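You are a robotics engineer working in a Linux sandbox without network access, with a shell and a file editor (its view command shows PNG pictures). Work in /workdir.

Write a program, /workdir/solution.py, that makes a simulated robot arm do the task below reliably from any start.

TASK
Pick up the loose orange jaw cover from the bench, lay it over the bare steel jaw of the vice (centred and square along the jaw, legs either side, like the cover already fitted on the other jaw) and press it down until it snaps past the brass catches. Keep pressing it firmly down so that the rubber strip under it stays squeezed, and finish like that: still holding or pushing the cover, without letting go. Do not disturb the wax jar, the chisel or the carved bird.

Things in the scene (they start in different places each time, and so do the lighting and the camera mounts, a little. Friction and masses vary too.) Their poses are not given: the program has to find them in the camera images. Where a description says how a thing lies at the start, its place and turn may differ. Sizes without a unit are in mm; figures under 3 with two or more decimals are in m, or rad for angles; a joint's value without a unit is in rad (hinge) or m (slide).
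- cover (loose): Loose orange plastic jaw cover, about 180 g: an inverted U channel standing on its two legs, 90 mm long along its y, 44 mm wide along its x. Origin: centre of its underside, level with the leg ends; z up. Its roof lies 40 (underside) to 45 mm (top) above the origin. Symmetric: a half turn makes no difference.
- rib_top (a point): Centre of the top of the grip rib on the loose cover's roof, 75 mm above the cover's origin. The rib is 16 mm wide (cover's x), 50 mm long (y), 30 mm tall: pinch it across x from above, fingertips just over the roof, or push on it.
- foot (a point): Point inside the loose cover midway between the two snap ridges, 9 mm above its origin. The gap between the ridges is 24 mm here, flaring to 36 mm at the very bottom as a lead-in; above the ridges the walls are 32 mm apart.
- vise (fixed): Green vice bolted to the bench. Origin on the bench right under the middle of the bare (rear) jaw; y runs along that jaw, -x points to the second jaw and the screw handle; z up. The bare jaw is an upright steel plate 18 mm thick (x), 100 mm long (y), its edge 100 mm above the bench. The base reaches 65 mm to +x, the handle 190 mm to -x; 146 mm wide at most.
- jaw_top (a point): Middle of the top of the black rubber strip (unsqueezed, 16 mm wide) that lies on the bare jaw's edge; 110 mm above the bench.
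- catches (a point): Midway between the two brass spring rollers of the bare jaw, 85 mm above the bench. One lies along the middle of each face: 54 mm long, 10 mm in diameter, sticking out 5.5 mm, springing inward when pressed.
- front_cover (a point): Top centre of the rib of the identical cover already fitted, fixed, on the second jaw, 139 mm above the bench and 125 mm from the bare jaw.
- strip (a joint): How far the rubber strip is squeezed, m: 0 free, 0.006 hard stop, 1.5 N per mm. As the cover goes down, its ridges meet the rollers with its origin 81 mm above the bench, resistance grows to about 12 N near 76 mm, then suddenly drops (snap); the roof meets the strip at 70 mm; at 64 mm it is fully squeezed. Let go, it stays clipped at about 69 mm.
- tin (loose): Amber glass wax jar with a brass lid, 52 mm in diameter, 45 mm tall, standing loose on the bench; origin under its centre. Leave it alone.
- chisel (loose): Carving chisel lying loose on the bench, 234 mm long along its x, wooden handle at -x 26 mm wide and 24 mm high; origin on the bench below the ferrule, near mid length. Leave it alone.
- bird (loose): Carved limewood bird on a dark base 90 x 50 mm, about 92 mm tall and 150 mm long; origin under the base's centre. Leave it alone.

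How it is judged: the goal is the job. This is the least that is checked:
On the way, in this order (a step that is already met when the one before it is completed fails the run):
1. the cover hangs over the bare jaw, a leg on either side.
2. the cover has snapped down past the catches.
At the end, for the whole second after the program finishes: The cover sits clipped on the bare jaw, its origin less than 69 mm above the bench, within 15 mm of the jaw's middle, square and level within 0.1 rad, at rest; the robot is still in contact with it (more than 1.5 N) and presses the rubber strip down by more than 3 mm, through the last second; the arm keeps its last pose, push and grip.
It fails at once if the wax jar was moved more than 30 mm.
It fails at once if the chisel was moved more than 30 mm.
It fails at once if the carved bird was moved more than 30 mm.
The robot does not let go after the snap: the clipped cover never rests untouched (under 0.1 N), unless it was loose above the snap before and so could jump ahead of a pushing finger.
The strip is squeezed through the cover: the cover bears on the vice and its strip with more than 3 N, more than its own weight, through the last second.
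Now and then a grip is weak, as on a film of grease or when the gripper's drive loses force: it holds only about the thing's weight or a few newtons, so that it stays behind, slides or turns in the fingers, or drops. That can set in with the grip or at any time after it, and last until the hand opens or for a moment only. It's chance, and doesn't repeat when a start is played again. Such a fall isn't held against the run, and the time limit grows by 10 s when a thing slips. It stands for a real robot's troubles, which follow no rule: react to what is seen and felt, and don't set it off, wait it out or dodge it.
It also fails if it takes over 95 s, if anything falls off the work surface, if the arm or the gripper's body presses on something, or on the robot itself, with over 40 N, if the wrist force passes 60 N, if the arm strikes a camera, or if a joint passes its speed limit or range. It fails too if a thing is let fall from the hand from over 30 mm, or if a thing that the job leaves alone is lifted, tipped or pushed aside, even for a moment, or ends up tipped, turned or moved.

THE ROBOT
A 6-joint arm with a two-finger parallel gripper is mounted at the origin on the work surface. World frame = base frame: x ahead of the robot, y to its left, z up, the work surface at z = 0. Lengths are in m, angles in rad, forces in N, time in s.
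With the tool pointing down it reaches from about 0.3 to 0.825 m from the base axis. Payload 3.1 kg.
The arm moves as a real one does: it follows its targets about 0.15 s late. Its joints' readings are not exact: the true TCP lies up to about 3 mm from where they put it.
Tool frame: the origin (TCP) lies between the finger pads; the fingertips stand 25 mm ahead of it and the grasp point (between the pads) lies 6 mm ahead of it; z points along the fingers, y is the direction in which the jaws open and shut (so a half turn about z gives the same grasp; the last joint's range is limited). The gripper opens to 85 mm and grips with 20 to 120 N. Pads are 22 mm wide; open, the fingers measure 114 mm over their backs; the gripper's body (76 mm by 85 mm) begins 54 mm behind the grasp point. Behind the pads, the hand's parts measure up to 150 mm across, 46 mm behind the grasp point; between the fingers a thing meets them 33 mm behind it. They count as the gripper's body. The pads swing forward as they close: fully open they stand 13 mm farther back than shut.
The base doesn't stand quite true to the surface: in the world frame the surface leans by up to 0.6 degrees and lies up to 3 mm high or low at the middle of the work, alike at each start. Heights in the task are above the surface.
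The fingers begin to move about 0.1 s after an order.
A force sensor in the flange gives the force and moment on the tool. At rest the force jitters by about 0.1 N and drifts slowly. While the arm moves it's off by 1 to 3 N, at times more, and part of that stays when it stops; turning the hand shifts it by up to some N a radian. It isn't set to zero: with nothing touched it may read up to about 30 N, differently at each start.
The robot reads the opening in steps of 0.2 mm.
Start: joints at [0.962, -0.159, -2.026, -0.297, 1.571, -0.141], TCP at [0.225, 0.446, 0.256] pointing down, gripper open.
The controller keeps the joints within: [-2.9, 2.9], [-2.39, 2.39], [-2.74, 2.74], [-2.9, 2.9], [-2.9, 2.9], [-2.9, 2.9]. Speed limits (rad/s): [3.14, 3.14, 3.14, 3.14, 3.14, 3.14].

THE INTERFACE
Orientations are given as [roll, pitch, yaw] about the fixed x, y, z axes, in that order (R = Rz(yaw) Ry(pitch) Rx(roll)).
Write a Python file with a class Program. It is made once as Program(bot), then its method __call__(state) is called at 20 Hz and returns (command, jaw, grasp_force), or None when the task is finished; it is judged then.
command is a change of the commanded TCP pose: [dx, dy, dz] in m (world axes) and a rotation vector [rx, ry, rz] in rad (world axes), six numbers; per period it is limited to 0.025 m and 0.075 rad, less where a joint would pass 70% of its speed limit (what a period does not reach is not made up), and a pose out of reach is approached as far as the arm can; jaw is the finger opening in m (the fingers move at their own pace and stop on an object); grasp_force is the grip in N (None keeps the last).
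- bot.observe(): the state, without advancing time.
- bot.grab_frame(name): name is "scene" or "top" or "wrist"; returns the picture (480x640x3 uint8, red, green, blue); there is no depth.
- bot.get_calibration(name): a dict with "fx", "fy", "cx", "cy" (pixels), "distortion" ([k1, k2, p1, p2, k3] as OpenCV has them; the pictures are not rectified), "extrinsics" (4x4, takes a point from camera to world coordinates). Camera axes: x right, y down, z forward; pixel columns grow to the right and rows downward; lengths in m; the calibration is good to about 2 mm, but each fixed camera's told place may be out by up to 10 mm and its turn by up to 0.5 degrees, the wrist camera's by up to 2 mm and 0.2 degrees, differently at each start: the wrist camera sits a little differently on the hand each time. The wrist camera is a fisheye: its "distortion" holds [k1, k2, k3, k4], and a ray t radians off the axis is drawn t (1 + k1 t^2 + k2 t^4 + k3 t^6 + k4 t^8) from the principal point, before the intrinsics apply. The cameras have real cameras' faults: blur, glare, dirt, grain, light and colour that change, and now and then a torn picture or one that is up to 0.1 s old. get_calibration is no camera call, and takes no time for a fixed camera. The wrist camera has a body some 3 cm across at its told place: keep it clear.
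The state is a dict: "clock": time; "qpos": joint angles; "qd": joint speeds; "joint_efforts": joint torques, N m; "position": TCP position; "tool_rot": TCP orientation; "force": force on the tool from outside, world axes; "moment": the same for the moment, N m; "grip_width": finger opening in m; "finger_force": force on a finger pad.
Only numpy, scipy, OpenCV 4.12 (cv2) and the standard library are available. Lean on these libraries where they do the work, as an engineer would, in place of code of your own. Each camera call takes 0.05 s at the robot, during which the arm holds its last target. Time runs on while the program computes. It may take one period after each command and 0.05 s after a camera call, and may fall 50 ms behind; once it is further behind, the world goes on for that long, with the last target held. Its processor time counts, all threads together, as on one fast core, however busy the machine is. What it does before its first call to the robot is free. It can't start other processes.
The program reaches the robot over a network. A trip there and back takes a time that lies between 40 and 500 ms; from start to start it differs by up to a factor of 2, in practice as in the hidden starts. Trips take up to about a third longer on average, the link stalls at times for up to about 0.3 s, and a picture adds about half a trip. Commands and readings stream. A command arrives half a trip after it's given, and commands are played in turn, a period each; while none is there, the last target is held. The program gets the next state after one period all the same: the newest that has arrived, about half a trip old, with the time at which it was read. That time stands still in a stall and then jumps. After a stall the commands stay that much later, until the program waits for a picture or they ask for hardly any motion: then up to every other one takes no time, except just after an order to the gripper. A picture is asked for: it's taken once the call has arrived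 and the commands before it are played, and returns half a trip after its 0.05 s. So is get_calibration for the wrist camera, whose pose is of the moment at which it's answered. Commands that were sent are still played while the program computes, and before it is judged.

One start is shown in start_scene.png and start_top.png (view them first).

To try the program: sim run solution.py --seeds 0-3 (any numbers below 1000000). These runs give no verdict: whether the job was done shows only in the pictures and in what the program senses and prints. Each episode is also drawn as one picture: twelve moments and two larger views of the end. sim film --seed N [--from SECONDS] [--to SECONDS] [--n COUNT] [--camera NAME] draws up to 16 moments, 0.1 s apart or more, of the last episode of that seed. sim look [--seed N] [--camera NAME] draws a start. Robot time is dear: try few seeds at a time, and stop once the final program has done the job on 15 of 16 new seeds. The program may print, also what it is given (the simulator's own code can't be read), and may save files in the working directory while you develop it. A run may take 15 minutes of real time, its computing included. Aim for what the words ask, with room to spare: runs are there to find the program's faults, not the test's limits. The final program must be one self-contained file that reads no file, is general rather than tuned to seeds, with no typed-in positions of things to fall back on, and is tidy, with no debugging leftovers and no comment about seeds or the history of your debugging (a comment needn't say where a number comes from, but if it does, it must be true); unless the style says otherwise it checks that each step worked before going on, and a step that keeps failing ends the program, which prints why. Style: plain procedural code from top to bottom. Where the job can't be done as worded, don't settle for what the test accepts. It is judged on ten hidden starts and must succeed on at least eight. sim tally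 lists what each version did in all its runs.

View /workdir/start_scene.png

View /workdir/start_top.png

```bash
cd /workdir; ls -la; sim --help; sim run --help; sim look --help; sim film --help; nproc; python3 -c "import numpy,scipy,cv2;print(numpy.__version__,scipy.__version__,cv2.__version__)"
```

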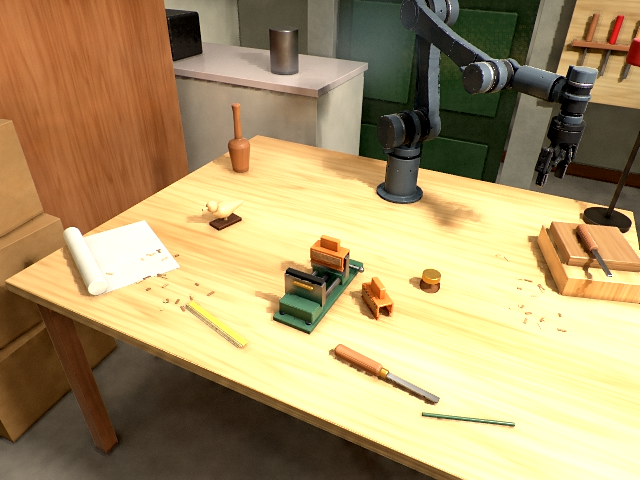

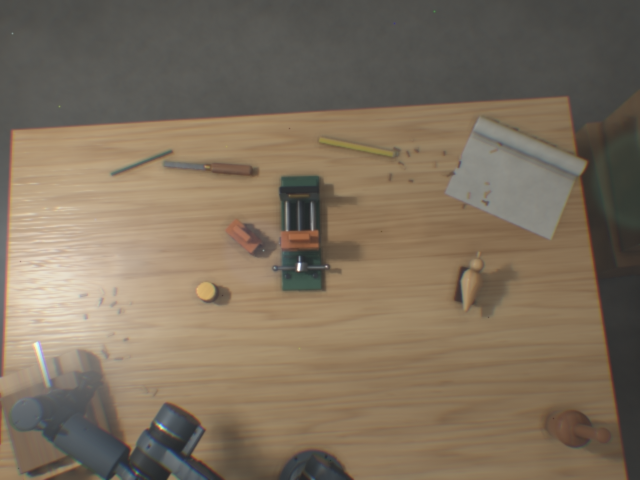

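```text
total 668
drwxr-xr-x  3 agent agent   4096 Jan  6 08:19 .
drwxr-xr-x 23 root  root    4096 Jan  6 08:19 ..
drwxr-xr-x  2 agent agent   4096 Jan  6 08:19 pics
-rw-r--r--  1 agent agent 421238 Jan  1  1970 start_scene.png
-rw-r--r--  1 agent agent 247484 Jan  1  1970 start_top.png
usage: sim [-h] {run,look,film,tally} ...

positional arguments:
  {run,look,film,tally}

options:
  -h, --help            show this help message and exit
usage: sim run [-h] [--seeds SEEDS] [--film] program

positional arguments:
  program

options:
  -h, --help     show this help message and exit
  --seeds SEEDS
  --film
usage: sim look [-h] [--seed SEED] [--camera CAMERA]

options:
  -h, --help       show this help message and exit
  --seed SEED
  --camera CAMERA
usage: sim film [-h] [--seed SEED] [--from START] [--to STOP] [--n N]
                [--camera CAMERA]

options:
  -h, --help       show this help message and exit
  --seed SEED
  --from START
  --to STOP
  --n N
  --camera CAMERA
4
2.3.5 1.16.1 4.12.0
```

```bash
cd /workdir; for s in 1 2 3 4 5 6; do sim look --seed $s --camera top; done; sim look --seed 1 --camera wrist; sim look --seed 1; ls pics; sim tally
```

```text
picture: /workdir/pics/look_1.png
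picture: /workdir/pics/look_2.png
picture: /workdir/pics/look_3.png
picture: /workdir/pics/look_4.png
picture: /workdir/pics/look_5.png
picture: /workdir/pics/look_6.png
picture: /workdir/pics/look_7.png
picture: /workdir/pics/look_8.png
look_1.png
look_2.png
look_3.png
look_4.png
look_5.png
look_6.png
look_7.png
look_8.png
no runs yet
```

```bash
cd /workdir; python3 -c "
import cv2,numpy as np
im=[cv2.imread(f'pics/look_{i}.png') for i in range(1,9)]
print([i.shape for i in im])
cv2.imwrite('m.png',np.vstack([np.hstack(im[i:i+2]) for i in (0,2,4,6)]))"
```

View /workdir/m.png

```text
[(480, 640, 3), (480, 640, 3), (480, 640, 3), (480, 640, 3), (480, 640, 3), (480, 640, 3), (480, 640, 3), (480, 640, 3)]
```

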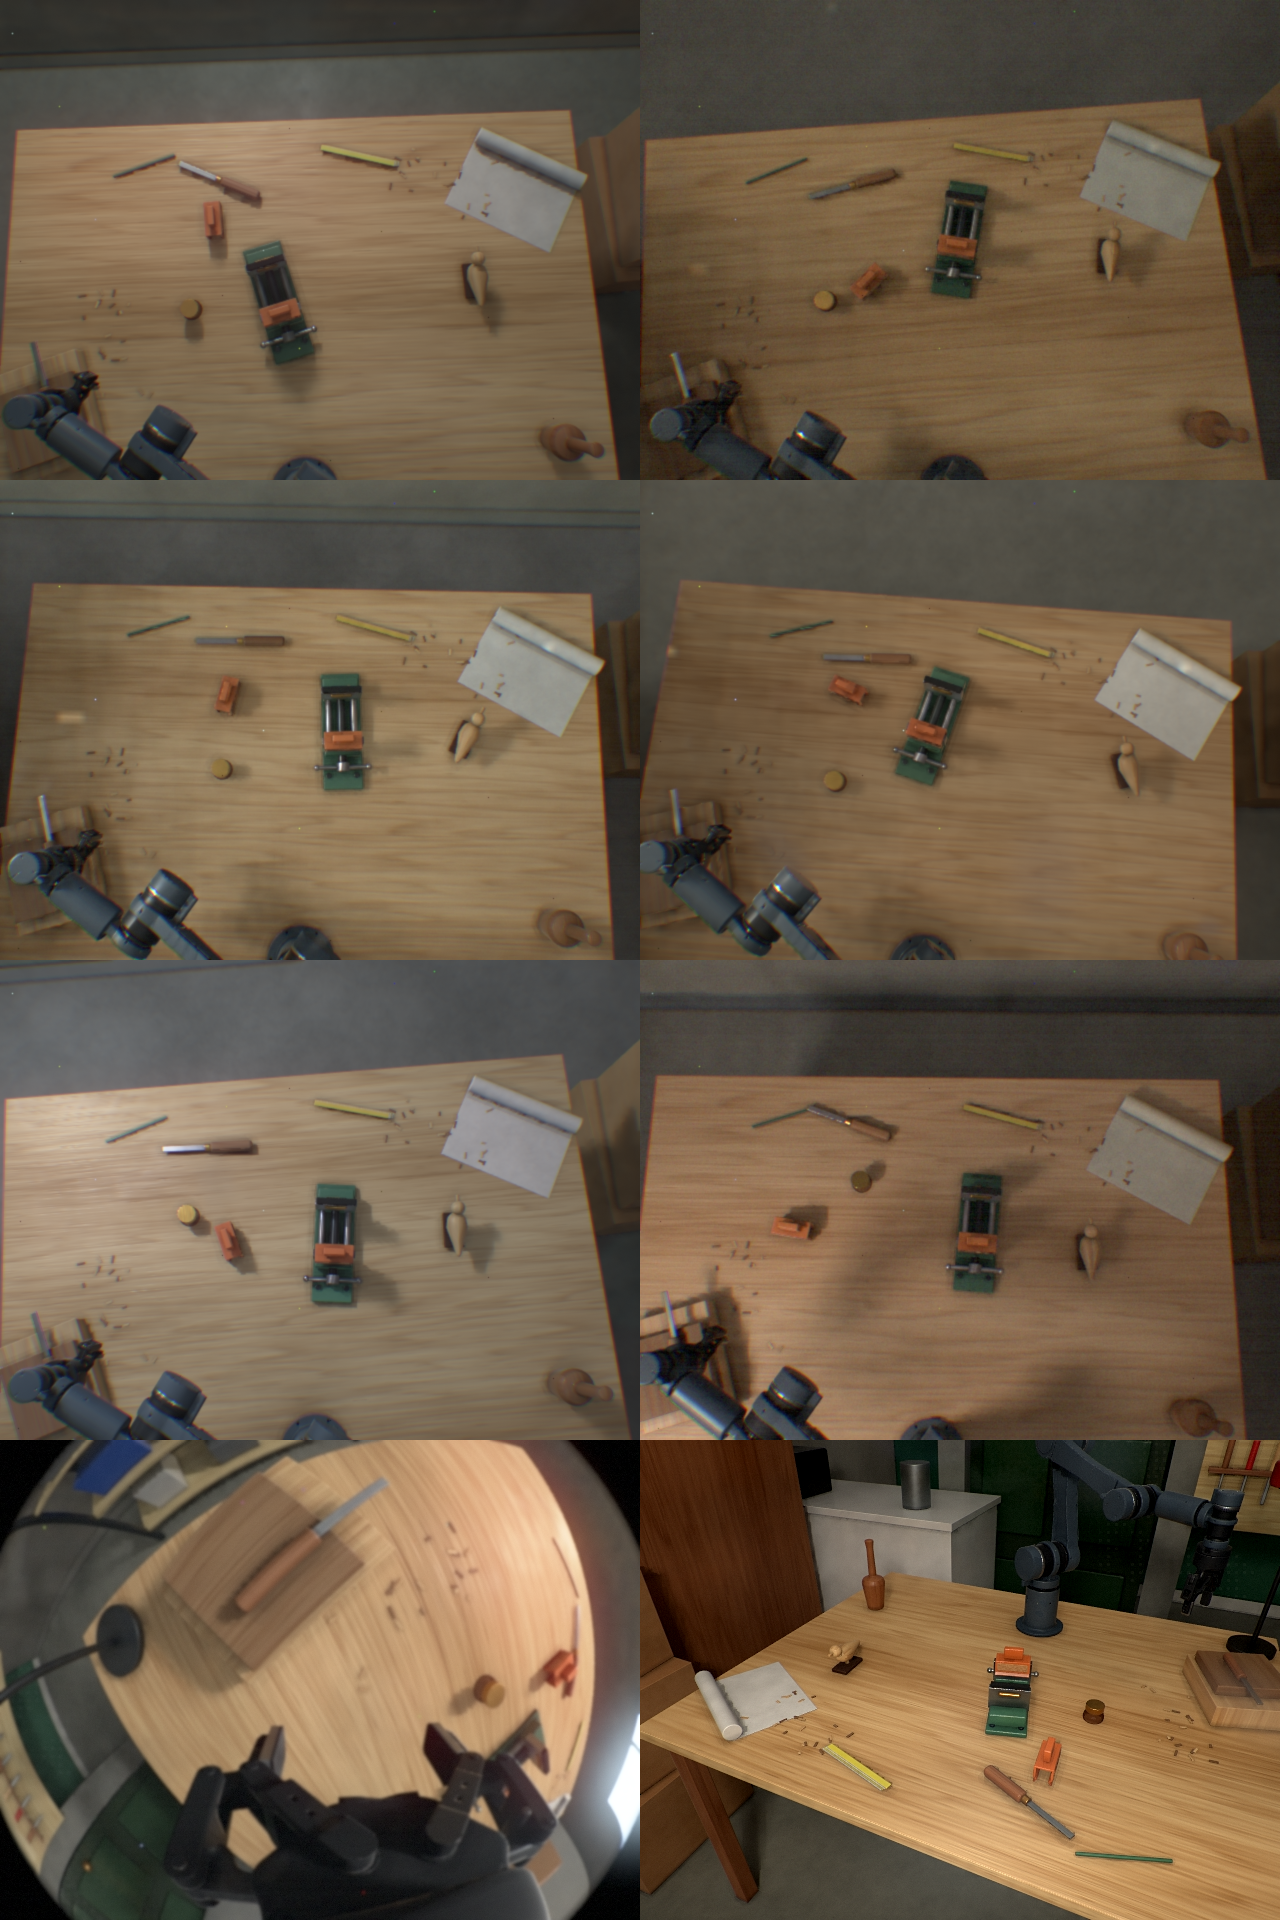

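```bash
cd /workdir; mkdir -p d; cat > probe0.py <<'E'
import numpy as np, pickle, time
np.set_printoptions(precision=4,suppress=True)
class Program:
    def __init__(s,bot): s.bot=bot; s.n=0
    def __call__(s,st):
        b=s.bot
        print(st)
        if s.n==0:
            o={}
            for c in ("top","scene","wrist"):
                im=b.grab_frame(c); print(c,b.observe()["clock"]); k=b.get_calibration(c); print(k,b.observe()["clock"]); o[c]=(im,k)
            pickle.dump((st,o),open("/workdir/d/p0.pkl","wb"))
        s.n+=1
        if s.n>2: return None
        return np.zeros(6),0.085,None
E
sim run probe0.py --seeds 1
```

```text
seed 1: ran (3.78 s)
  peaks (forces smoothed over 0.04 s; joint_speed as a share of its limit): {'wrist_N': 0.07, 'joint_speed': 0.0}
  printed:
    {'clock': 0.0, 'qpos': array([ 0.9623, -0.1585, -2.0329, -0.2894,  1.5728, -0.141 ]), 'qd': array([-0.0005, -0.0003, -0.002 , -0.0009,  0.0027,  0.0021]), 'joint_efforts': array([  0.0057, -23.5466,  18.2157,  -4.4355,   0.0144,   0.0108]), 'position': array([0.2229, 0.4436, 0.2511]), 'tool_rot': array([-3.1377,  0.0138,  1.1033]), 'force': array([  2.1768, -14.6312,  -6.5391]), 'moment': array([-0.1471,  0.0697, -0.189 ]), 'finger_force': 0.0, 'grip_width': 0.085383}
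    top 0.3917
    {'fx': 612.0666666666666, 'fy': 611.2933333333333, 'cx': 318.9666666666667, 'cy': 246.05999999999997, 'distortion': array([0., 0., 0., 0., 0.]), 'extrinsics': array([[-0.0361, -0.9774,  0.2081,  0.2594],
           [-0.9993,  0.0371,  0.0009, -0.0407],
           [-0.0086, -0.208 , -0.9781,  1.5413],
           [ 0.    ,  0.    ,  0.    ,  1.    ]])} 0.3917
    scene 1.0333
    {'fx': 462.02, 'fy': 462.15999999999997, 'cx': 323.15333333333336, 'cy': 241.62666666666667, 'distortion': array([ 0.0059, -0.0444, -0.0001, -0.0001,  0.03  ]), 'extrinsics': array([[-0.4089,  0.5021, -0.762 ,  1.4271],
           [ 0.9126,  0.2308, -0.3376,  0.3455],
           [ 0.0064, -0.8334, -0.5526,  0.7117],
           [ 0.    ,  0.    ,  0.    ,  1.    ]])} 1.0333
    wrist 1.625
    {'fx': 255.42857142857144, 'fy': 256.2857142857143, 'cx': 319.5, 'cy': 239.5, 'distortion': array([-0.0314, -0.0143,  0.    ,  0.    ]), 'extrinsics': array([[ 0.8932, -0.427 , -0.1411,  0.2377],
           [-0.4497, -0.8499, -0.2747,  0.5238],
           [-0.0026,  0.3088, -0.9511,  0.369 ],
           [ 0.    ,  0.    ,  0.    ,  1.    ]])} 2.0167
    {'clock': 2.0917, 'qpos': array([ 0.9623, -0.1586, -2.0329, -0.2894,  1.5728, -0.141 ]), 'qd': array([ 0.0018, -0.0011, -0.0009,  0.0006, -0.0014,  0.0013]), 'joint_efforts': array([ -0.0168, -23.5832,  18.2052,  -4.4085,   0.0182,   0.0119]), 'position': array([0.2229, 0.4436, 0.2511]), 'tool_rot': array([-3.1377,  0.0137,  1.1033]), 'force': array([  1.9941, -14.4286,  -6.4839]), 'moment': array([-0.1586,  0.0515, -0.1887]), 'finger_force': 0.0, 'grip_width': 0.085383}
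    {'clock': 2.1417, 'qpos': array([ 0.9623, -0.1586, -2.0329, -0.2894,  1.5728, -0.141 ]), 'qd': array([-0.0039, -0.0013,  0.002 ,  0.0004,  0.003 , -0.0004]), 'joint_efforts': array([ -0.024 , -23.5784,  18.2227,  -4.4286,   0.0221,   0.0189]), 'position': array([0.2229, 0.4436, 0.2511]), 'tool_rot': array([-3.1377,  0.0137,  1.1033]), 'force': array([  2.0251, -14.0833,  -6.2421]), 'moment': array([-0.1595,  0.0513, -0.1874]), 'finger_force': 0.0, 'grip_width': 0.085383}
seed 1 drawn, picture: /workdir/pics/film_1_1.png
1 run
```

```bash
cd /workdir; cat > a.py <<'E'
import pickle,numpy as np,cv2
from scipy.spatial.transform import Rotation as Ro
np.set_printoptions(precision=4,suppress=True)
st,o=pickle.load(open('d/p0.pkl','rb'))
T=np.eye(4);T[:3,:3]=Ro.from_euler('xyz',st['tool_rot']).as_matrix();T[:3,3]=st['position']
print(T);print(np.linalg.inv(T)@o['wrist'][1]['extrinsics'])
ims=[cv2.imread(f'pics/look_{i}.png') for i in range(1,7)]+[cv2.imread('start_top.png')]
rows=[]
for im in ims:
    im=im[130:370,100:420]
    f=cv2.GaussianBlur(im,(0,0),1).astype(np.float32)+4
    L=np.log(f); rg=L[...,2]-L[...,1]; gb=L[...,1]-L[...,0]
    print(np.median(rg),np.median(gb),np.sort(rg.ravel())[[500,-500]])
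    g=lambda x:cv2.cvtColor(np.clip(x*200+80,0,255).astype(np.uint8),cv2.COLOR_GRAY2BGR)
    rows.append(np.hstack([im,g(rg-np.median(rg)),g(gb-np.median(gb))]))
cv2.imwrite('m.png',np.vstack(rows))
E
python3 a.py
```

View /workdir/m.png

```text
[[ 0.4506  0.8927 -0.0097  0.2229]
 [ 0.8926 -0.4507 -0.0105  0.4436]
 [-0.0138 -0.0039 -0.9999  0.2511]
 [ 0.      0.      0.      1.    ]]
[[ 0.0011 -0.9553 -0.2957  0.0767]
 [ 1.      0.0006  0.0016 -0.0234]
 [-0.0014 -0.2957  0.9553 -0.1189]
 [ 0.      0.      0.      1.    ]]
0.1897564 0.26888943 [-0.2019  0.4938]
0.23080635 0.378654 [-0.3102  0.5457]
0.17224598 0.30272007 [-0.3199  0.5055]
0.22705746 0.3417492 [-0.2787  0.5847]
0.13133621 0.18879414 [-0.3536  0.5186]
0.25629568 0.29354715 [-0.2624  0.5582]
0.15519285 0.2436223 [-0.2445  0.3842]
```

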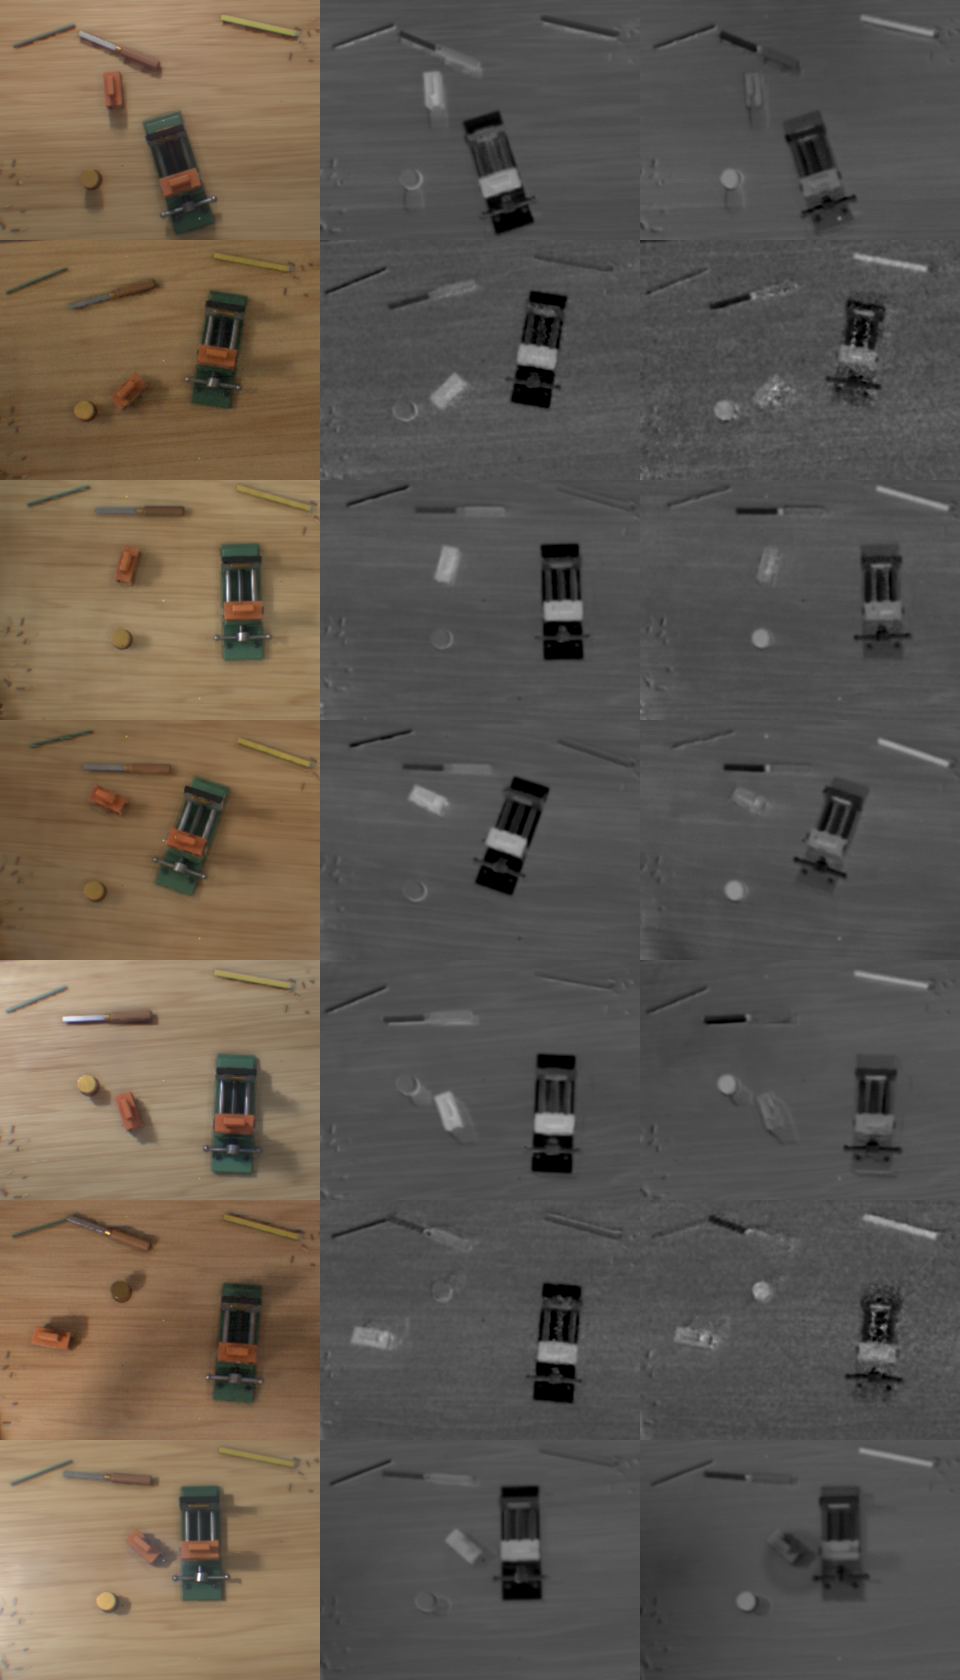

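```bash
cd /workdir; cat > probe1.py <<'E'
import numpy as np, pickle, time, cv2
from scipy.spatial.transform import Rotation as Ro
np.set_printoptions(precision=4,suppress=True)
def down(y): return Ro.from_euler('xyz',[np.pi,0,y])
def back(k,uv,z):
    E=k['extrinsics']; d=np.c_[(uv[:,0]-k['cx'])/k['fx'],(uv[:,1]-k['cy'])/k['fy'],np.ones(len(uv))]@E[:3,:3].T
    return (E[:3,3]+d*((z-E[2,3])/d[:,2])[:,None])[:,:2]
def coarse(im,k):
    L=np.log(cv2.GaussianBlur(im,(0,0),1).astype(np.float32)+4); rg=L[...,0]-L[...,1]
    m=np.median(rg[150:400,100:550])
    n,lab,s,c=cv2.connectedComponentsWithStats((rg>m+0.17).astype(np.uint8))
    bl=[]
    for i in range(1,n):
        if s[i,4]>250:
            uv=np.argwhere(lab==i)[:,::-1].astype(float); p=back(k,uv,0.04)
            (cx,cy),(a,b),an=cv2.minAreaRect(p.astype(np.float32)*1000)
            if 35<min(a,b) and max(a,b)<130 and 0.3<np.hypot(cx,cy)/1000<0.85: bl.append((uv,rg[lab==i].mean()))
    g=back(k,np.argwhere(cv2.morphologyEx((rg<m-0.33).astype(np.uint8),cv2.MORPH_OPEN,np.ones((5,5))))[:,::-1].astype(float),0.02)
    g=g[(g[:,0]>0.25)&(g[:,0]<0.85)&(abs(g[:,1])<0.25)]
    bl=sorted(bl,key=lambda b:-b[1])[:2]
    gc=g.mean(0); bl.sort(key=lambda b:np.linalg.norm(back(k,b[0],.08).mean(0)-gc))
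    f=back(k,bl[0][0],.105).mean(0); ax=np.linalg.svd(g-gc,full_matrices=False)[2][0]; ax*=np.sign(ax[0])
    p=back(k,bl[1][0],.04); cx=np.linalg.svd(p-p.mean(0),full_matrices=False)[2][0]
    return f+.125*ax,np.arctan2(ax[1],ax[0]),p.mean(0),np.arctan2(cx[1],cx[0])
class Program:
    def __init__(s,bot): s.bot=bot; s.g=s.job(); s.log=[]; s.pics=[]
    def __call__(s,st):
        s.st=st; s.log.append(st); return next(s.g,None)
    def move(s,p,y):
        dp=np.array(p)-s.st['position']; dr=(down(y)*Ro.from_euler('xyz',s.st['tool_rot']).inv()).as_rotvec()
        n=int(max(np.linalg.norm(dp)/.25,np.linalg.norm(dr)/.8,.5)*20)+1
        u=(1-np.cos(np.linspace(0,np.pi,n+1)))/2
        for d in np.diff(u): yield np.r_[dp,dr]*d,s.jaw,None
        for i in range(16): yield np.zeros(6),s.jaw,None
        print(s.st['clock'],'err',s.st['position']-p,(down(y)*Ro.from_euler('xyz',s.st['tool_rot']).inv()).as_rotvec(),s.st['force'],s.st['qpos'])
    def pic(s,c):
        im=s.bot.grab_frame(c);k=s.bot.get_calibration(c); s.pics.append((c,im,k,s.bot.observe())); return im,k
    def job(s):
        s.jaw=.032
        v,vy,c,cy=coarse(*s.pic('top')); s.pic('scene'); print(v,vy,c,cy)
        ty=vy+np.pi/2; ax=np.array([np.cos(vy),np.sin(vy)]); tx=np.array([np.cos(ty),np.sin(ty)])
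        for p in ([*(v-.06*ax-.05*tx),.20],[*(v-.05*tx),.19],[*v,.19]):
            yield from s.move(p,ty); s.pic('wrist')
        gy=ty+(cy-ty+np.pi/2)%np.pi-np.pi/2; tx=np.array([np.cos(gy),np.sin(gy)])
        for p in ([*(c-.04*tx),.19],[*c,.125]):
            yield from s.move(p,gy); s.pic('wrist')
        pickle.dump((s.pics,s.log,(v,vy,c,cy)),open(f"/workdir/d/p1_{int(c[0]*1e4)}.pkl","wb"))
E
sim run probe1.py --seeds 1-3; ls d; cat > a.py <<'E'
import pickle,numpy as np,cv2,glob
for j,f in enumerate(sorted(glob.glob('d/p1_*'))):
    P=pickle.load(open(f,'rb'))[0]
    im=[p[1][...,::-1] for p in P[1:]]
    cv2.imwrite(f'm{j}.png',np.vstack([np.hstack(im[i:i+2]) for i in (0,2,4)]))
E
python3 a.py
```

View /workdir/m0.png

View /workdir/m1.png

```text
seed 1: ran (16.76 s)
  peaks (forces smoothed over 0.04 s; joint_speed as a share of its limit): {'wrist_N': 2.68, 'joint_speed': 0.46}
  printed:
    [0.5299 0.0932] 0.27899718454245687 [0.658  0.2263] -3.0345716972676122
    3.8667 err [0.0019 0.0019 0.0049] [-0.0132 -0.0011  0.0018] [  3.4134 -10.9625  -7.529 ] [-0.0873 -0.1304 -2.156  -0.4526  1.5838 -1.9354]
    6.1583 err [0.0006 0.0009 0.0004] [-0.0018  0.0013 -0.0021] [  3.4508 -11.6323  -6.6042] [-0.0453  0.067  -2.0133 -0.5108  1.5726 -1.8971]
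    8.525 err [ 0.0001  0.0003 -0.    ] [-0.0003  0.0001  0.0001] [  3.799  -11.3005  -6.734 ] [ 0.0436  0.045  -2.0374 -0.5117  1.5711 -1.806 ]
    12.0667 err [-0.0081  0.0315 -0.0001] [0.0192 0.0071 0.0804] [ 1.7919 -7.5187 -6.4289] [ 0.2735  0.5976 -1.3062 -0.3338  1.5503 -2.8947]
    14.3333 err [-0.0101  0.0358 -0.0003] [0.0214 0.0056 0.0636] [ 1.7097 -7.1412 -6.5656] [ 0.2903  0.5757 -1.542  -0.5454  1.5488 -2.8947]
seed 2: ran (17.81 s)
  peaks (forces smoothed over 0.04 s; joint_speed as a share of its limit): {'wrist_N': 3.06, 'joint_speed': 0.3}
  printed:
    [ 0.7033 -0.0825] -0.24393178619609215 [0.5233 0.1732] 2.277909345699846
    4.6333 err [0.0019 0.0011 0.0053] [-0.0109  0.0071  0.0026] [ -0.4073  -4.9007 -21.3298] [-0.2931  0.3201 -1.6638 -0.4168  1.5833 -1.6173]
    7.1417 err [0.0006 0.0019 0.0001] [-0.0024  0.0004 -0.0037] [ -0.6658  -5.1896 -21.5023] [-0.2854  0.5002 -1.4538 -0.383   1.5733 -1.616 ]
    9.6167 err [ 0.0003  0.0015 -0.0001] [-0.0017  0.0003 -0.0006] [ -0.6117  -5.1121 -21.7902] [-0.2146  0.5128 -1.4356 -0.3775  1.5726 -1.5421]
    12.725 err [-0.0004  0.0001 -0.0002] [0.0006 0.0006 0.0003] [ -0.2178  -4.7556 -21.5795] [ 0.1306  0.1279 -1.9476 -0.5052  1.5701 -2.147 ]
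    15.175 err [ 0.0005 -0.0016  0.0012] [-0.0005  0.0026  0.0013] [ -1.4982  -3.7603 -21.7423] [ 0.1887  0.2029 -2.0775 -0.7122  1.5708 -2.0879]
seed 3: ran (18.12 s)
  peaks (forces smoothed over 0.04 s; joint_speed as a share of its limit): {'wrist_N': 2.55, 'joint_speed': 0.36}
  printed:
    [ 0.6449 -0.0925] 0.045421618924911415 [0.6427 0.1948] 2.9392498736487185
    4.7 err [0.0021 0.0021 0.0053] [-0.0128  0.0034  0.0012] [5.875  0.7397 1.0276] [-0.3588  0.215  -1.7947 -0.4377  1.584  -1.9738]
    7.0917 err [0.0004 0.0007 0.0001] [-0.0018  0.0003 -0.0016] [ 6.1178 -0.3825  0.5751] [-0.3223  0.3884 -1.6152 -0.4325  1.5726 -1.9401]
    9.4833 err [-0.0002 -0.0019 -0.0002] [-0.0002 -0.0006  0.0035] [ 6.5096 -0.6224  1.0091] [-0.2534  0.3586 -1.6572 -0.4443  1.5708 -1.8661]
    13.1583 err [-0.0008  0.0042  0.0004] [-0.0022  0.0014 -0.0054] [ 4.6863 -0.4092  0.047 ] [ 0.1733  0.509  -1.4408 -0.3808  1.5727 -2.7714]
    15.5417 err [ 0.0018 -0.0041 -0.0018] [ 0.0028 -0.0034  0.0039] [ 5.8353 -1.0313  0.1882] [ 0.1837  0.5104 -1.6487 -0.5843  1.5687 -2.7517]
seed 1 drawn, picture: /workdir/pics/film_4_1.png
seed 2 drawn, picture: /workdir/pics/film_4_2.png
seed 3 drawn, picture: /workdir/pics/film_4_3.png
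3 run
p0.pkl
p1_5233.pkl
p1_6426.pkl
p1_6579.pkl
```

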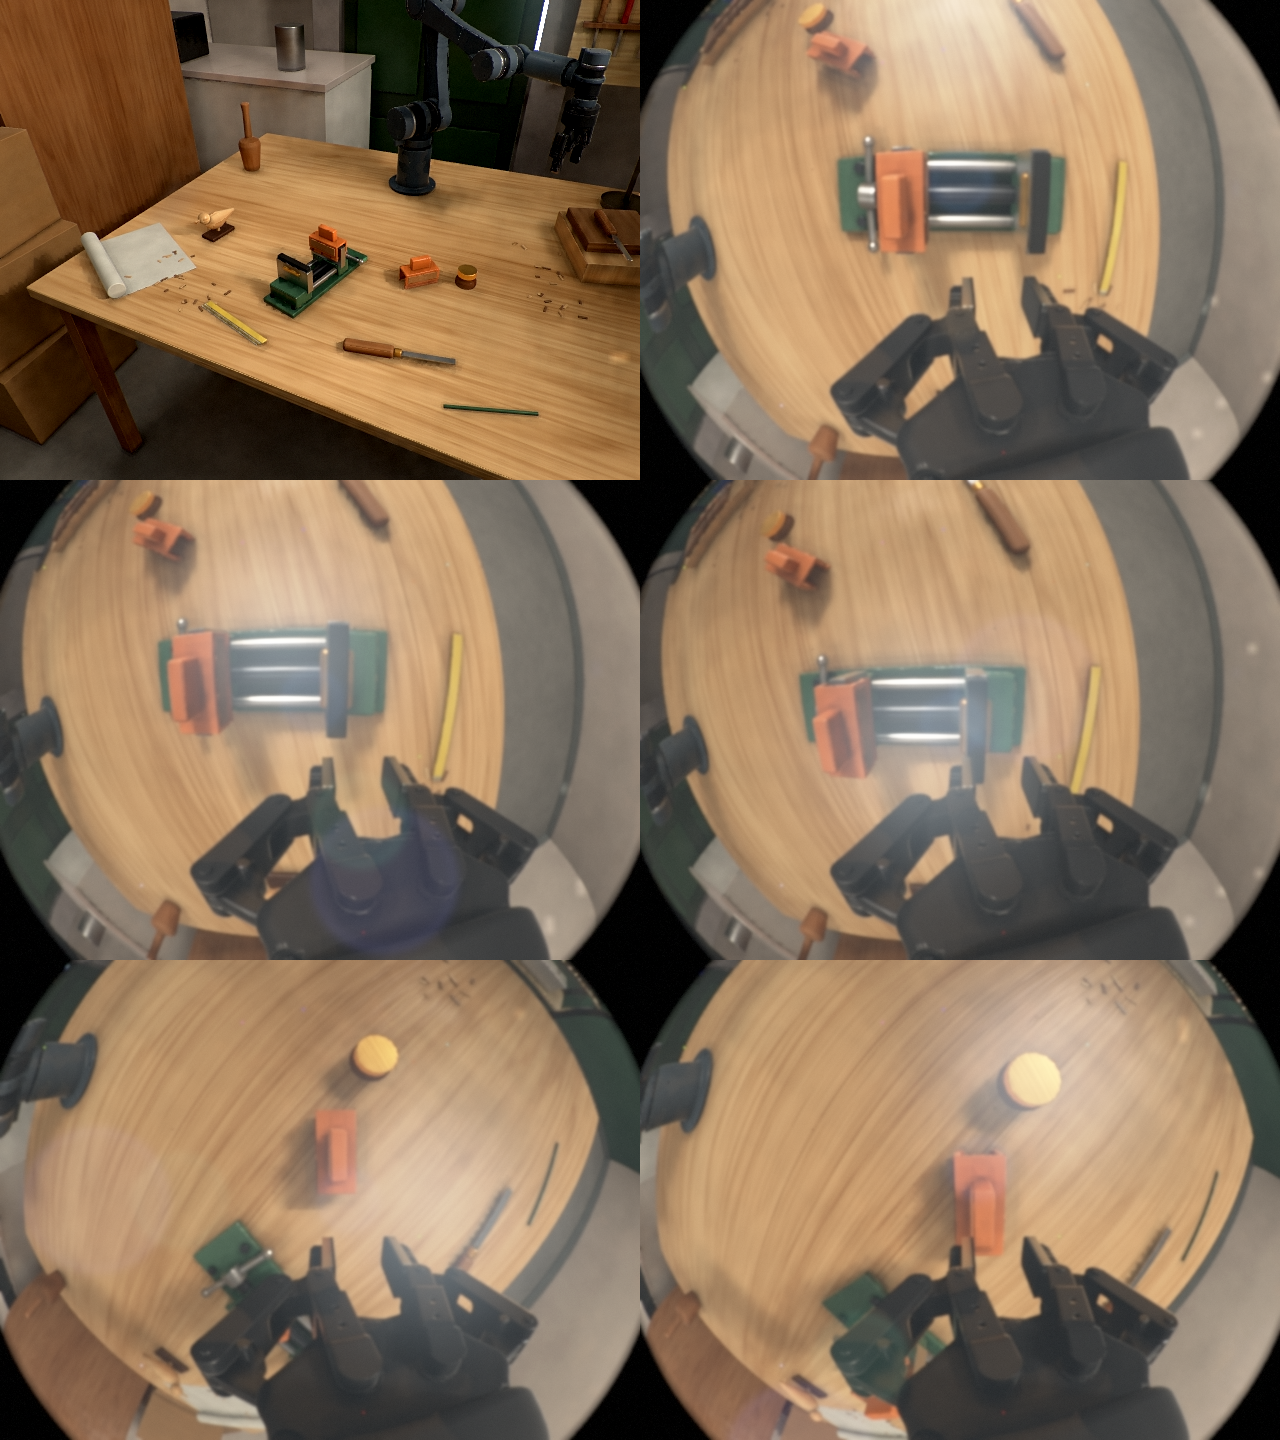

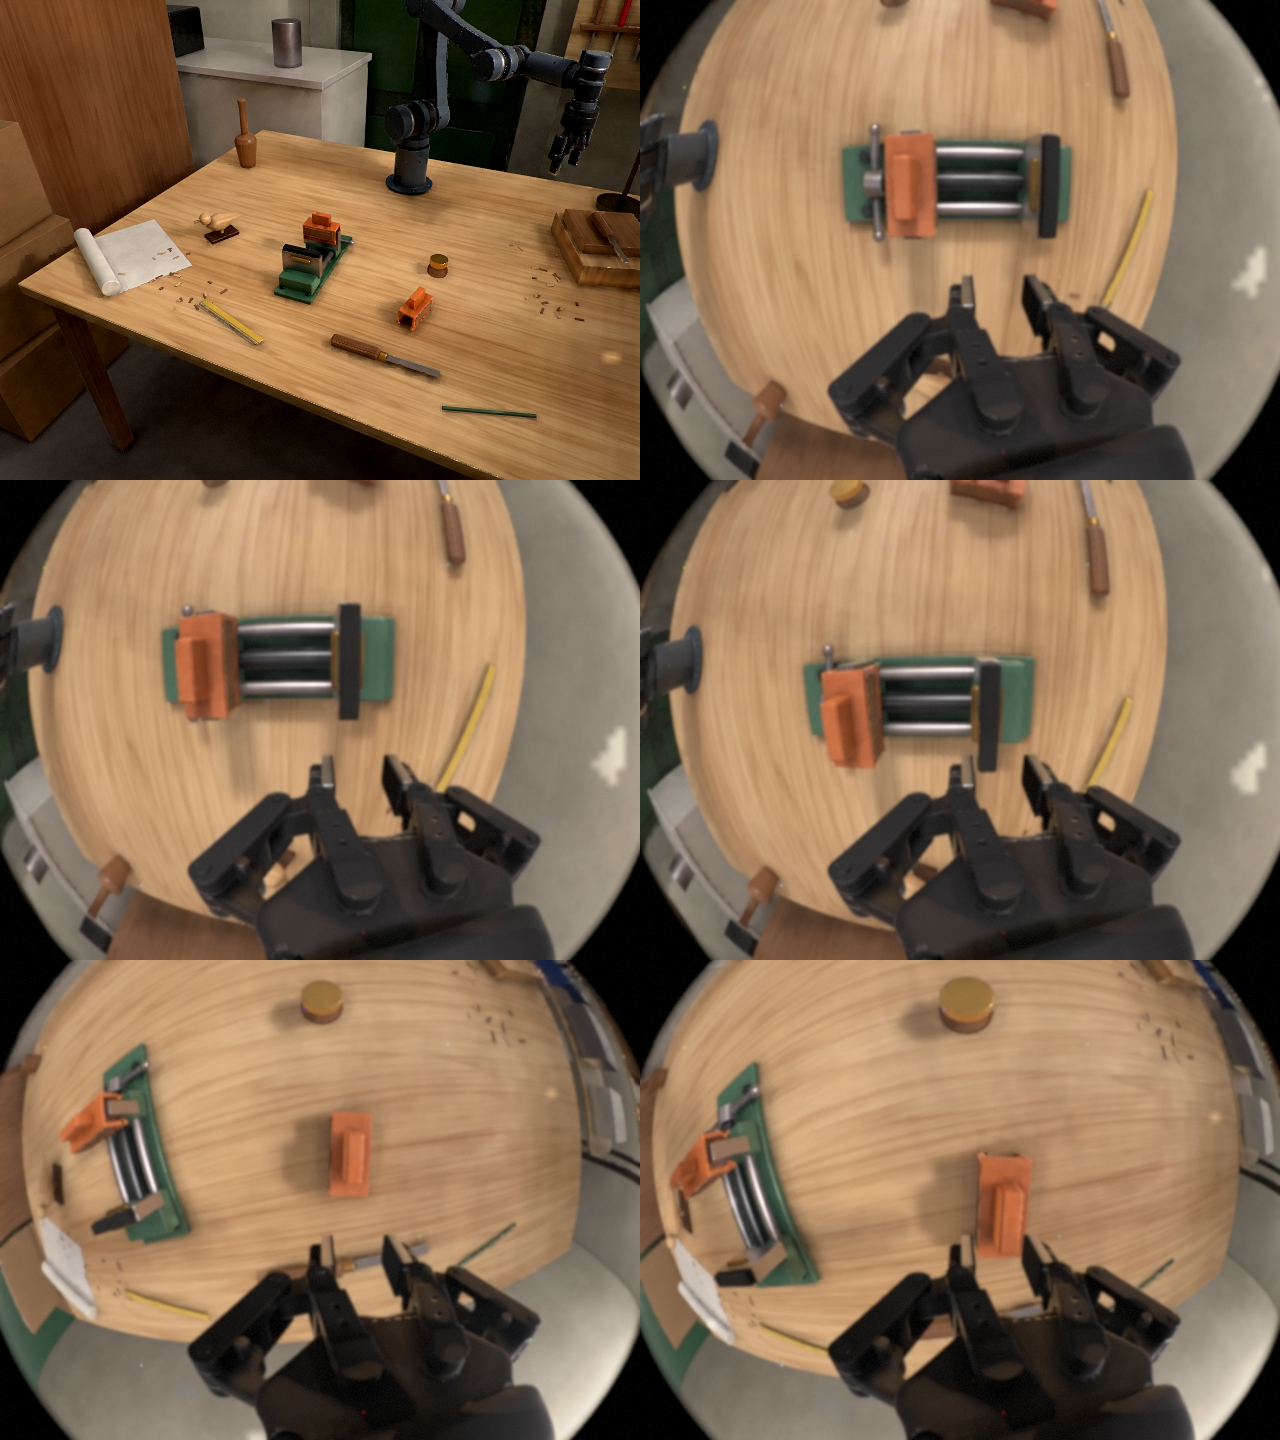

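```bash
cd /workdir; python3 -c "import matplotlib" ; cat > a.py <<'E'
import pickle,numpy as np,cv2,glob
from scipy.spatial.transform import Rotation as Ro
np.set_printoptions(precision=4,suppress=True,linewidth=200)
P,L,c=pickle.load(open('d/p1_6426.pkl','rb'))
for s in L[-95::2]: print(round(s['clock'],2),s['position'],s['force'].round(1),s['qpos'])
for f in sorted(glob.glob('d/p1_*')):
  P,L,c=pickle.load(open(f,'rb'))
  for n,im,k,st in P[2:]:
    T=np.eye(4);T[:3,:3]=Ro.from_euler('xyz',st['tool_rot']).as_matrix();T[:3,3]=st['position']
    M=np.linalg.inv(T)@k['extrinsics'];print(M[:3,3],Ro.from_matrix(M[:3,:3]).as_rotvec())
E
python3 a.py
```

```text
8.67 [ 0.6477 -0.1412  0.1899] [ 6.  -0.5  0.6] [-0.3212  0.3889 -1.6149 -0.4324  1.5718 -1.9378]
8.76 [ 0.6484 -0.1382  0.1899] [ 6.2 -0.2  0.2] [-0.3166  0.3889 -1.6149 -0.4325  1.5718 -1.933 ]
8.86 [ 0.6484 -0.1309  0.1887] [ 6.9 -0.4 -0.2] [-0.306   0.3871 -1.6193 -0.4324  1.5717 -1.9223]
8.94 [ 0.6469 -0.1217  0.1874] [ 7.3 -0.6 -0.1] [-0.293   0.3812 -1.6293 -0.4331  1.5709 -1.9092]
9.03 [ 0.6464 -0.11    0.1883] [ 7.   0.6 -0.2] [-0.276   0.3724 -1.6403 -0.4376  1.5707 -1.8928]
9.16 [ 0.6459 -0.0958  0.1893] [ 6.4 -0.3  0.1] [-0.2549  0.3633 -1.6513 -0.4417  1.5703 -1.8751]
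9.22 [ 0.6461 -0.0899  0.1895] [ 6.  -0.   0.6] [-0.2461  0.361  -1.654  -0.4427  1.5702 -1.8707]
9.31 [ 0.646  -0.0877  0.1898] [6.2 0.3 0.5] [-0.2442  0.3592 -1.6561 -0.4436  1.5745 -1.8675]
9.41 [ 0.6452 -0.0918  0.1898] [ 6.7  0.3 -0.1] [-0.2501  0.3587 -1.6569 -0.4441  1.5729 -1.8664]
10.62 [ 0.645  -0.0929  0.19  ] [ 6.3  0.1 -0.3] [-0.2508  0.3582 -1.6575 -0.4454  1.5699 -1.866 ]
10.79 [ 0.645  -0.0928  0.19  ] [ 6.1  0.3 -0. ] [-0.2507  0.3582 -1.6575 -0.4454  1.5699 -1.866 ]
10.88 [ 0.645  -0.0929  0.19  ] [ 6.3 -0.1  0.1] [-0.2508  0.3583 -1.6576 -0.4453  1.5699 -1.866 ]
10.94 [ 0.645  -0.0928  0.19  ] [ 6.5 -0.1  0.3] [-0.2507  0.3582 -1.6575 -0.4453  1.5699 -1.866 ]
11.07 [ 0.645  -0.0928  0.19  ] [6.3 0.1 0. ] [-0.2507  0.3582 -1.6575 -0.4454  1.5699 -1.866 ]
11.22 [ 0.6451 -0.0927  0.19  ] [ 6.2 -0.3  0.1] [-0.2506  0.3582 -1.6575 -0.4453  1.5699 -1.8675]
11.32 [ 0.6454 -0.0897  0.19  ] [ 5.9  0.  -0.3] [-0.2455  0.3583 -1.6575 -0.4453  1.5685 -1.8819]
11.42 [ 0.6463 -0.0834  0.19  ] [ 6.6 -0.5  0.2] [-0.236   0.3583 -1.6575 -0.4453  1.5693 -1.8977]
11.52 [ 0.6474 -0.0746  0.19  ] [ 6.6 -0.5 -0. ] [-0.2223  0.3583 -1.6575 -0.4453  1.5693 -1.9281]
11.62 [ 0.6489 -0.06    0.19  ] [ 6.8 -1.   0.3] [-0.1998  0.3583 -1.6575 -0.4453  1.5693 -1.9728]
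11.7 [ 0.6501 -0.045   0.19  ] [ 5.8 -0.8  0.5] [-0.1767  0.3583 -1.6575 -0.4454  1.5693 -2.0194]
11.78 [ 0.6512 -0.0296  0.1902] [ 5.4 -1.  -0.4] [-0.153   0.3586 -1.6567 -0.4453  1.5693 -2.0674]
11.9 [ 0.6555 -0.0025  0.192 ] [ 6.8 -0.5  0.8] [-0.1108  0.3645 -1.6461 -0.4454  1.5693 -2.1535]
12.01 [0.6592 0.0237 0.1923] [ 6.2 -0.4 -0.6] [-0.0704  0.3749 -1.6314 -0.4419  1.5693 -2.2368]
12.12 [0.6628 0.0512 0.1923] [ 5.9 -0.   1.2] [-0.0284  0.389  -1.6118 -0.4364  1.5693 -2.3246]
12.2 [0.6657 0.0724 0.1924] [ 4.8 -0.4  0.4] [ 0.0036  0.4018 -1.5936 -0.4312  1.5693 -2.3925]
12.29 [0.6686 0.095  0.1924] [ 4.9 -0.3  1.2] [ 0.0374  0.4175 -1.5714 -0.4246  1.5694 -2.4655]
12.38 [0.6712 0.1145 0.1924] [5.2 0.3 0.9] [ 0.066   0.4325 -1.55   -0.4182  1.5694 -2.5285]
12.5 [0.6744 0.1415 0.1924] [ 6.1 -1.   0.6] [ 0.1051  0.4548 -1.5177 -0.4083  1.5694 -2.6135]
12.62 [0.6762 0.1641 0.1924] [ 6.  -0.8 -0.1] [ 0.1373  0.4735 -1.4904 -0.3997  1.5694 -2.6787]
12.72 [0.6766 0.1819 0.1924] [4.8 3.3 0.5] [ 0.16    0.4863 -1.4715 -0.3936  1.5781 -2.7213]
12.79 [0.6777 0.1879 0.1924] [ 4.8 -0.3  1.2] [ 0.1683  0.4936 -1.4607 -0.3898  1.5778 -2.7442]
12.88 [0.6789 0.192  0.192 ] [ 5.   0.  -0.3] [ 0.1737  0.5007 -1.4504 -0.3853  1.5779 -2.761 ]
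12.97 [0.6802 0.1915 0.1914] [ 5.6 -0.7 -0.3] [ 0.1735  0.5052 -1.4449 -0.3828  1.5753 -2.768 ]
13.1 [0.6809 0.1911 0.1906] [ 4.8 -0.4  0.2] [ 0.1733  0.5082 -1.4416 -0.3812  1.5734 -2.771 ]
14.18 [0.6821 0.1885 0.1901] [4.7 0.  0.5] [ 0.1702  0.5106 -1.4389 -0.3795  1.5706 -2.7719]
14.28 [0.6821 0.1885 0.1901] [5.2 0.  0.4] [ 0.1702  0.5106 -1.4389 -0.3795  1.5706 -2.7719]
14.47 [0.6821 0.1885 0.1901] [ 5.2 -0.2  0.4] [ 0.1702  0.5106 -1.4389 -0.3795  1.5706 -2.7719]
14.56 [0.6821 0.1885 0.1901] [ 5.2  0.1 -0.1] [ 0.1702  0.5106 -1.4389 -0.3795  1.5706 -2.7719]
14.68 [0.6821 0.1885 0.1901] [ 4.8 -0.   0.4] [ 0.1702  0.5106 -1.4389 -0.3795  1.5706 -2.7719]
14.78 [0.6821 0.1885 0.1899] [ 5.5 -0.1  1.6] [ 0.1702  0.51   -1.4418 -0.3841  1.5706 -2.7718]
14.88 [0.6774 0.1877 0.1789] [ 5.2 -0.4  1.2] [ 0.1702  0.5105 -1.473  -0.4135  1.5706 -2.7719]
14.93 [0.6726 0.1868 0.1691] [ 4.9 -1.1  1.1] [ 0.1702  0.5105 -1.5011 -0.4381  1.57   -2.7696]
14.93 [0.6726 0.1868 0.1691] [ 4.9 -1.1  1.1] [ 0.1702  0.5105 -1.5011 -0.4381  1.57   -2.7696]
15.18 [0.6556 0.1863 0.1384] [ 5.8 -0.5  0.8] [ 0.1742  0.5108 -1.596  -0.5297  1.569  -2.76  ]
15.25 [0.6507 0.187  0.1309] [ 4.7 -0.2  0.3] [ 0.1764  0.5106 -1.621  -0.5547  1.5689 -2.7573]
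15.32 [0.6476 0.1878 0.1266] [ 5.1 -0.8  0.3] [ 0.1784  0.5106 -1.6361 -0.571   1.5687 -2.7546]
15.45 [0.6453 0.1897 0.1239] [ 5.3 -1.2  0.4] [ 0.1818  0.5104 -1.6461 -0.5819  1.5687 -2.7525]
15.54 [0.6444 0.1907 0.1232] [ 5.8 -1.   0.2] [ 0.1837  0.5104 -1.6487 -0.5843  1.5687 -2.7517]
[ 0.0767 -0.0234 -0.1188] [-0.2368 -0.2345  1.557 ]
[ 0.0767 -0.0234 -0.1188] [-0.2368 -0.2345  1.557 ]
[ 0.0767 -0.0234 -0.1188] [-0.2368 -0.2345  1.5571]
[ 0.0767 -0.0234 -0.1188] [-0.2368 -0.2345  1.557 ]
[ 0.0767 -0.0234 -0.1188] [-0.2368 -0.2345  1.557 ]
[ 0.0767 -0.0234 -0.1188] [-0.2368 -0.2345  1.5571]
[ 0.0767 -0.0234 -0.1188] [-0.2368 -0.2345  1.557 ]
[ 0.0767 -0.0234 -0.1188] [-0.2368 -0.2345  1.557 ]
[ 0.0767 -0.0234 -0.1188] [-0.2368 -0.2345  1.557 ]
[ 0.0767 -0.0234 -0.1188] [-0.2368 -0.2345  1.5571]
[ 0.0767 -0.0234 -0.1188] [-0.2368 -0.2345  1.5571]
[ 0.0767 -0.0234 -0.1188] [-0.2368 -0.2345  1.557 ]
[ 0.0767 -0.0234 -0.1188] [-0.2368 -0.2345  1.5571]
[ 0.0767 -0.0234 -0.1188] [-0.2368 -0.2345  1.557 ]
[ 0.0767 -0.0234 -0.1188] [-0.2368 -0.2345  1.557 ]
Traceback (most recent call last):
  File "<string>", line 1, in <module>
    import matplotlib
ModuleNotFoundError: No module named 'matplotlib'
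```

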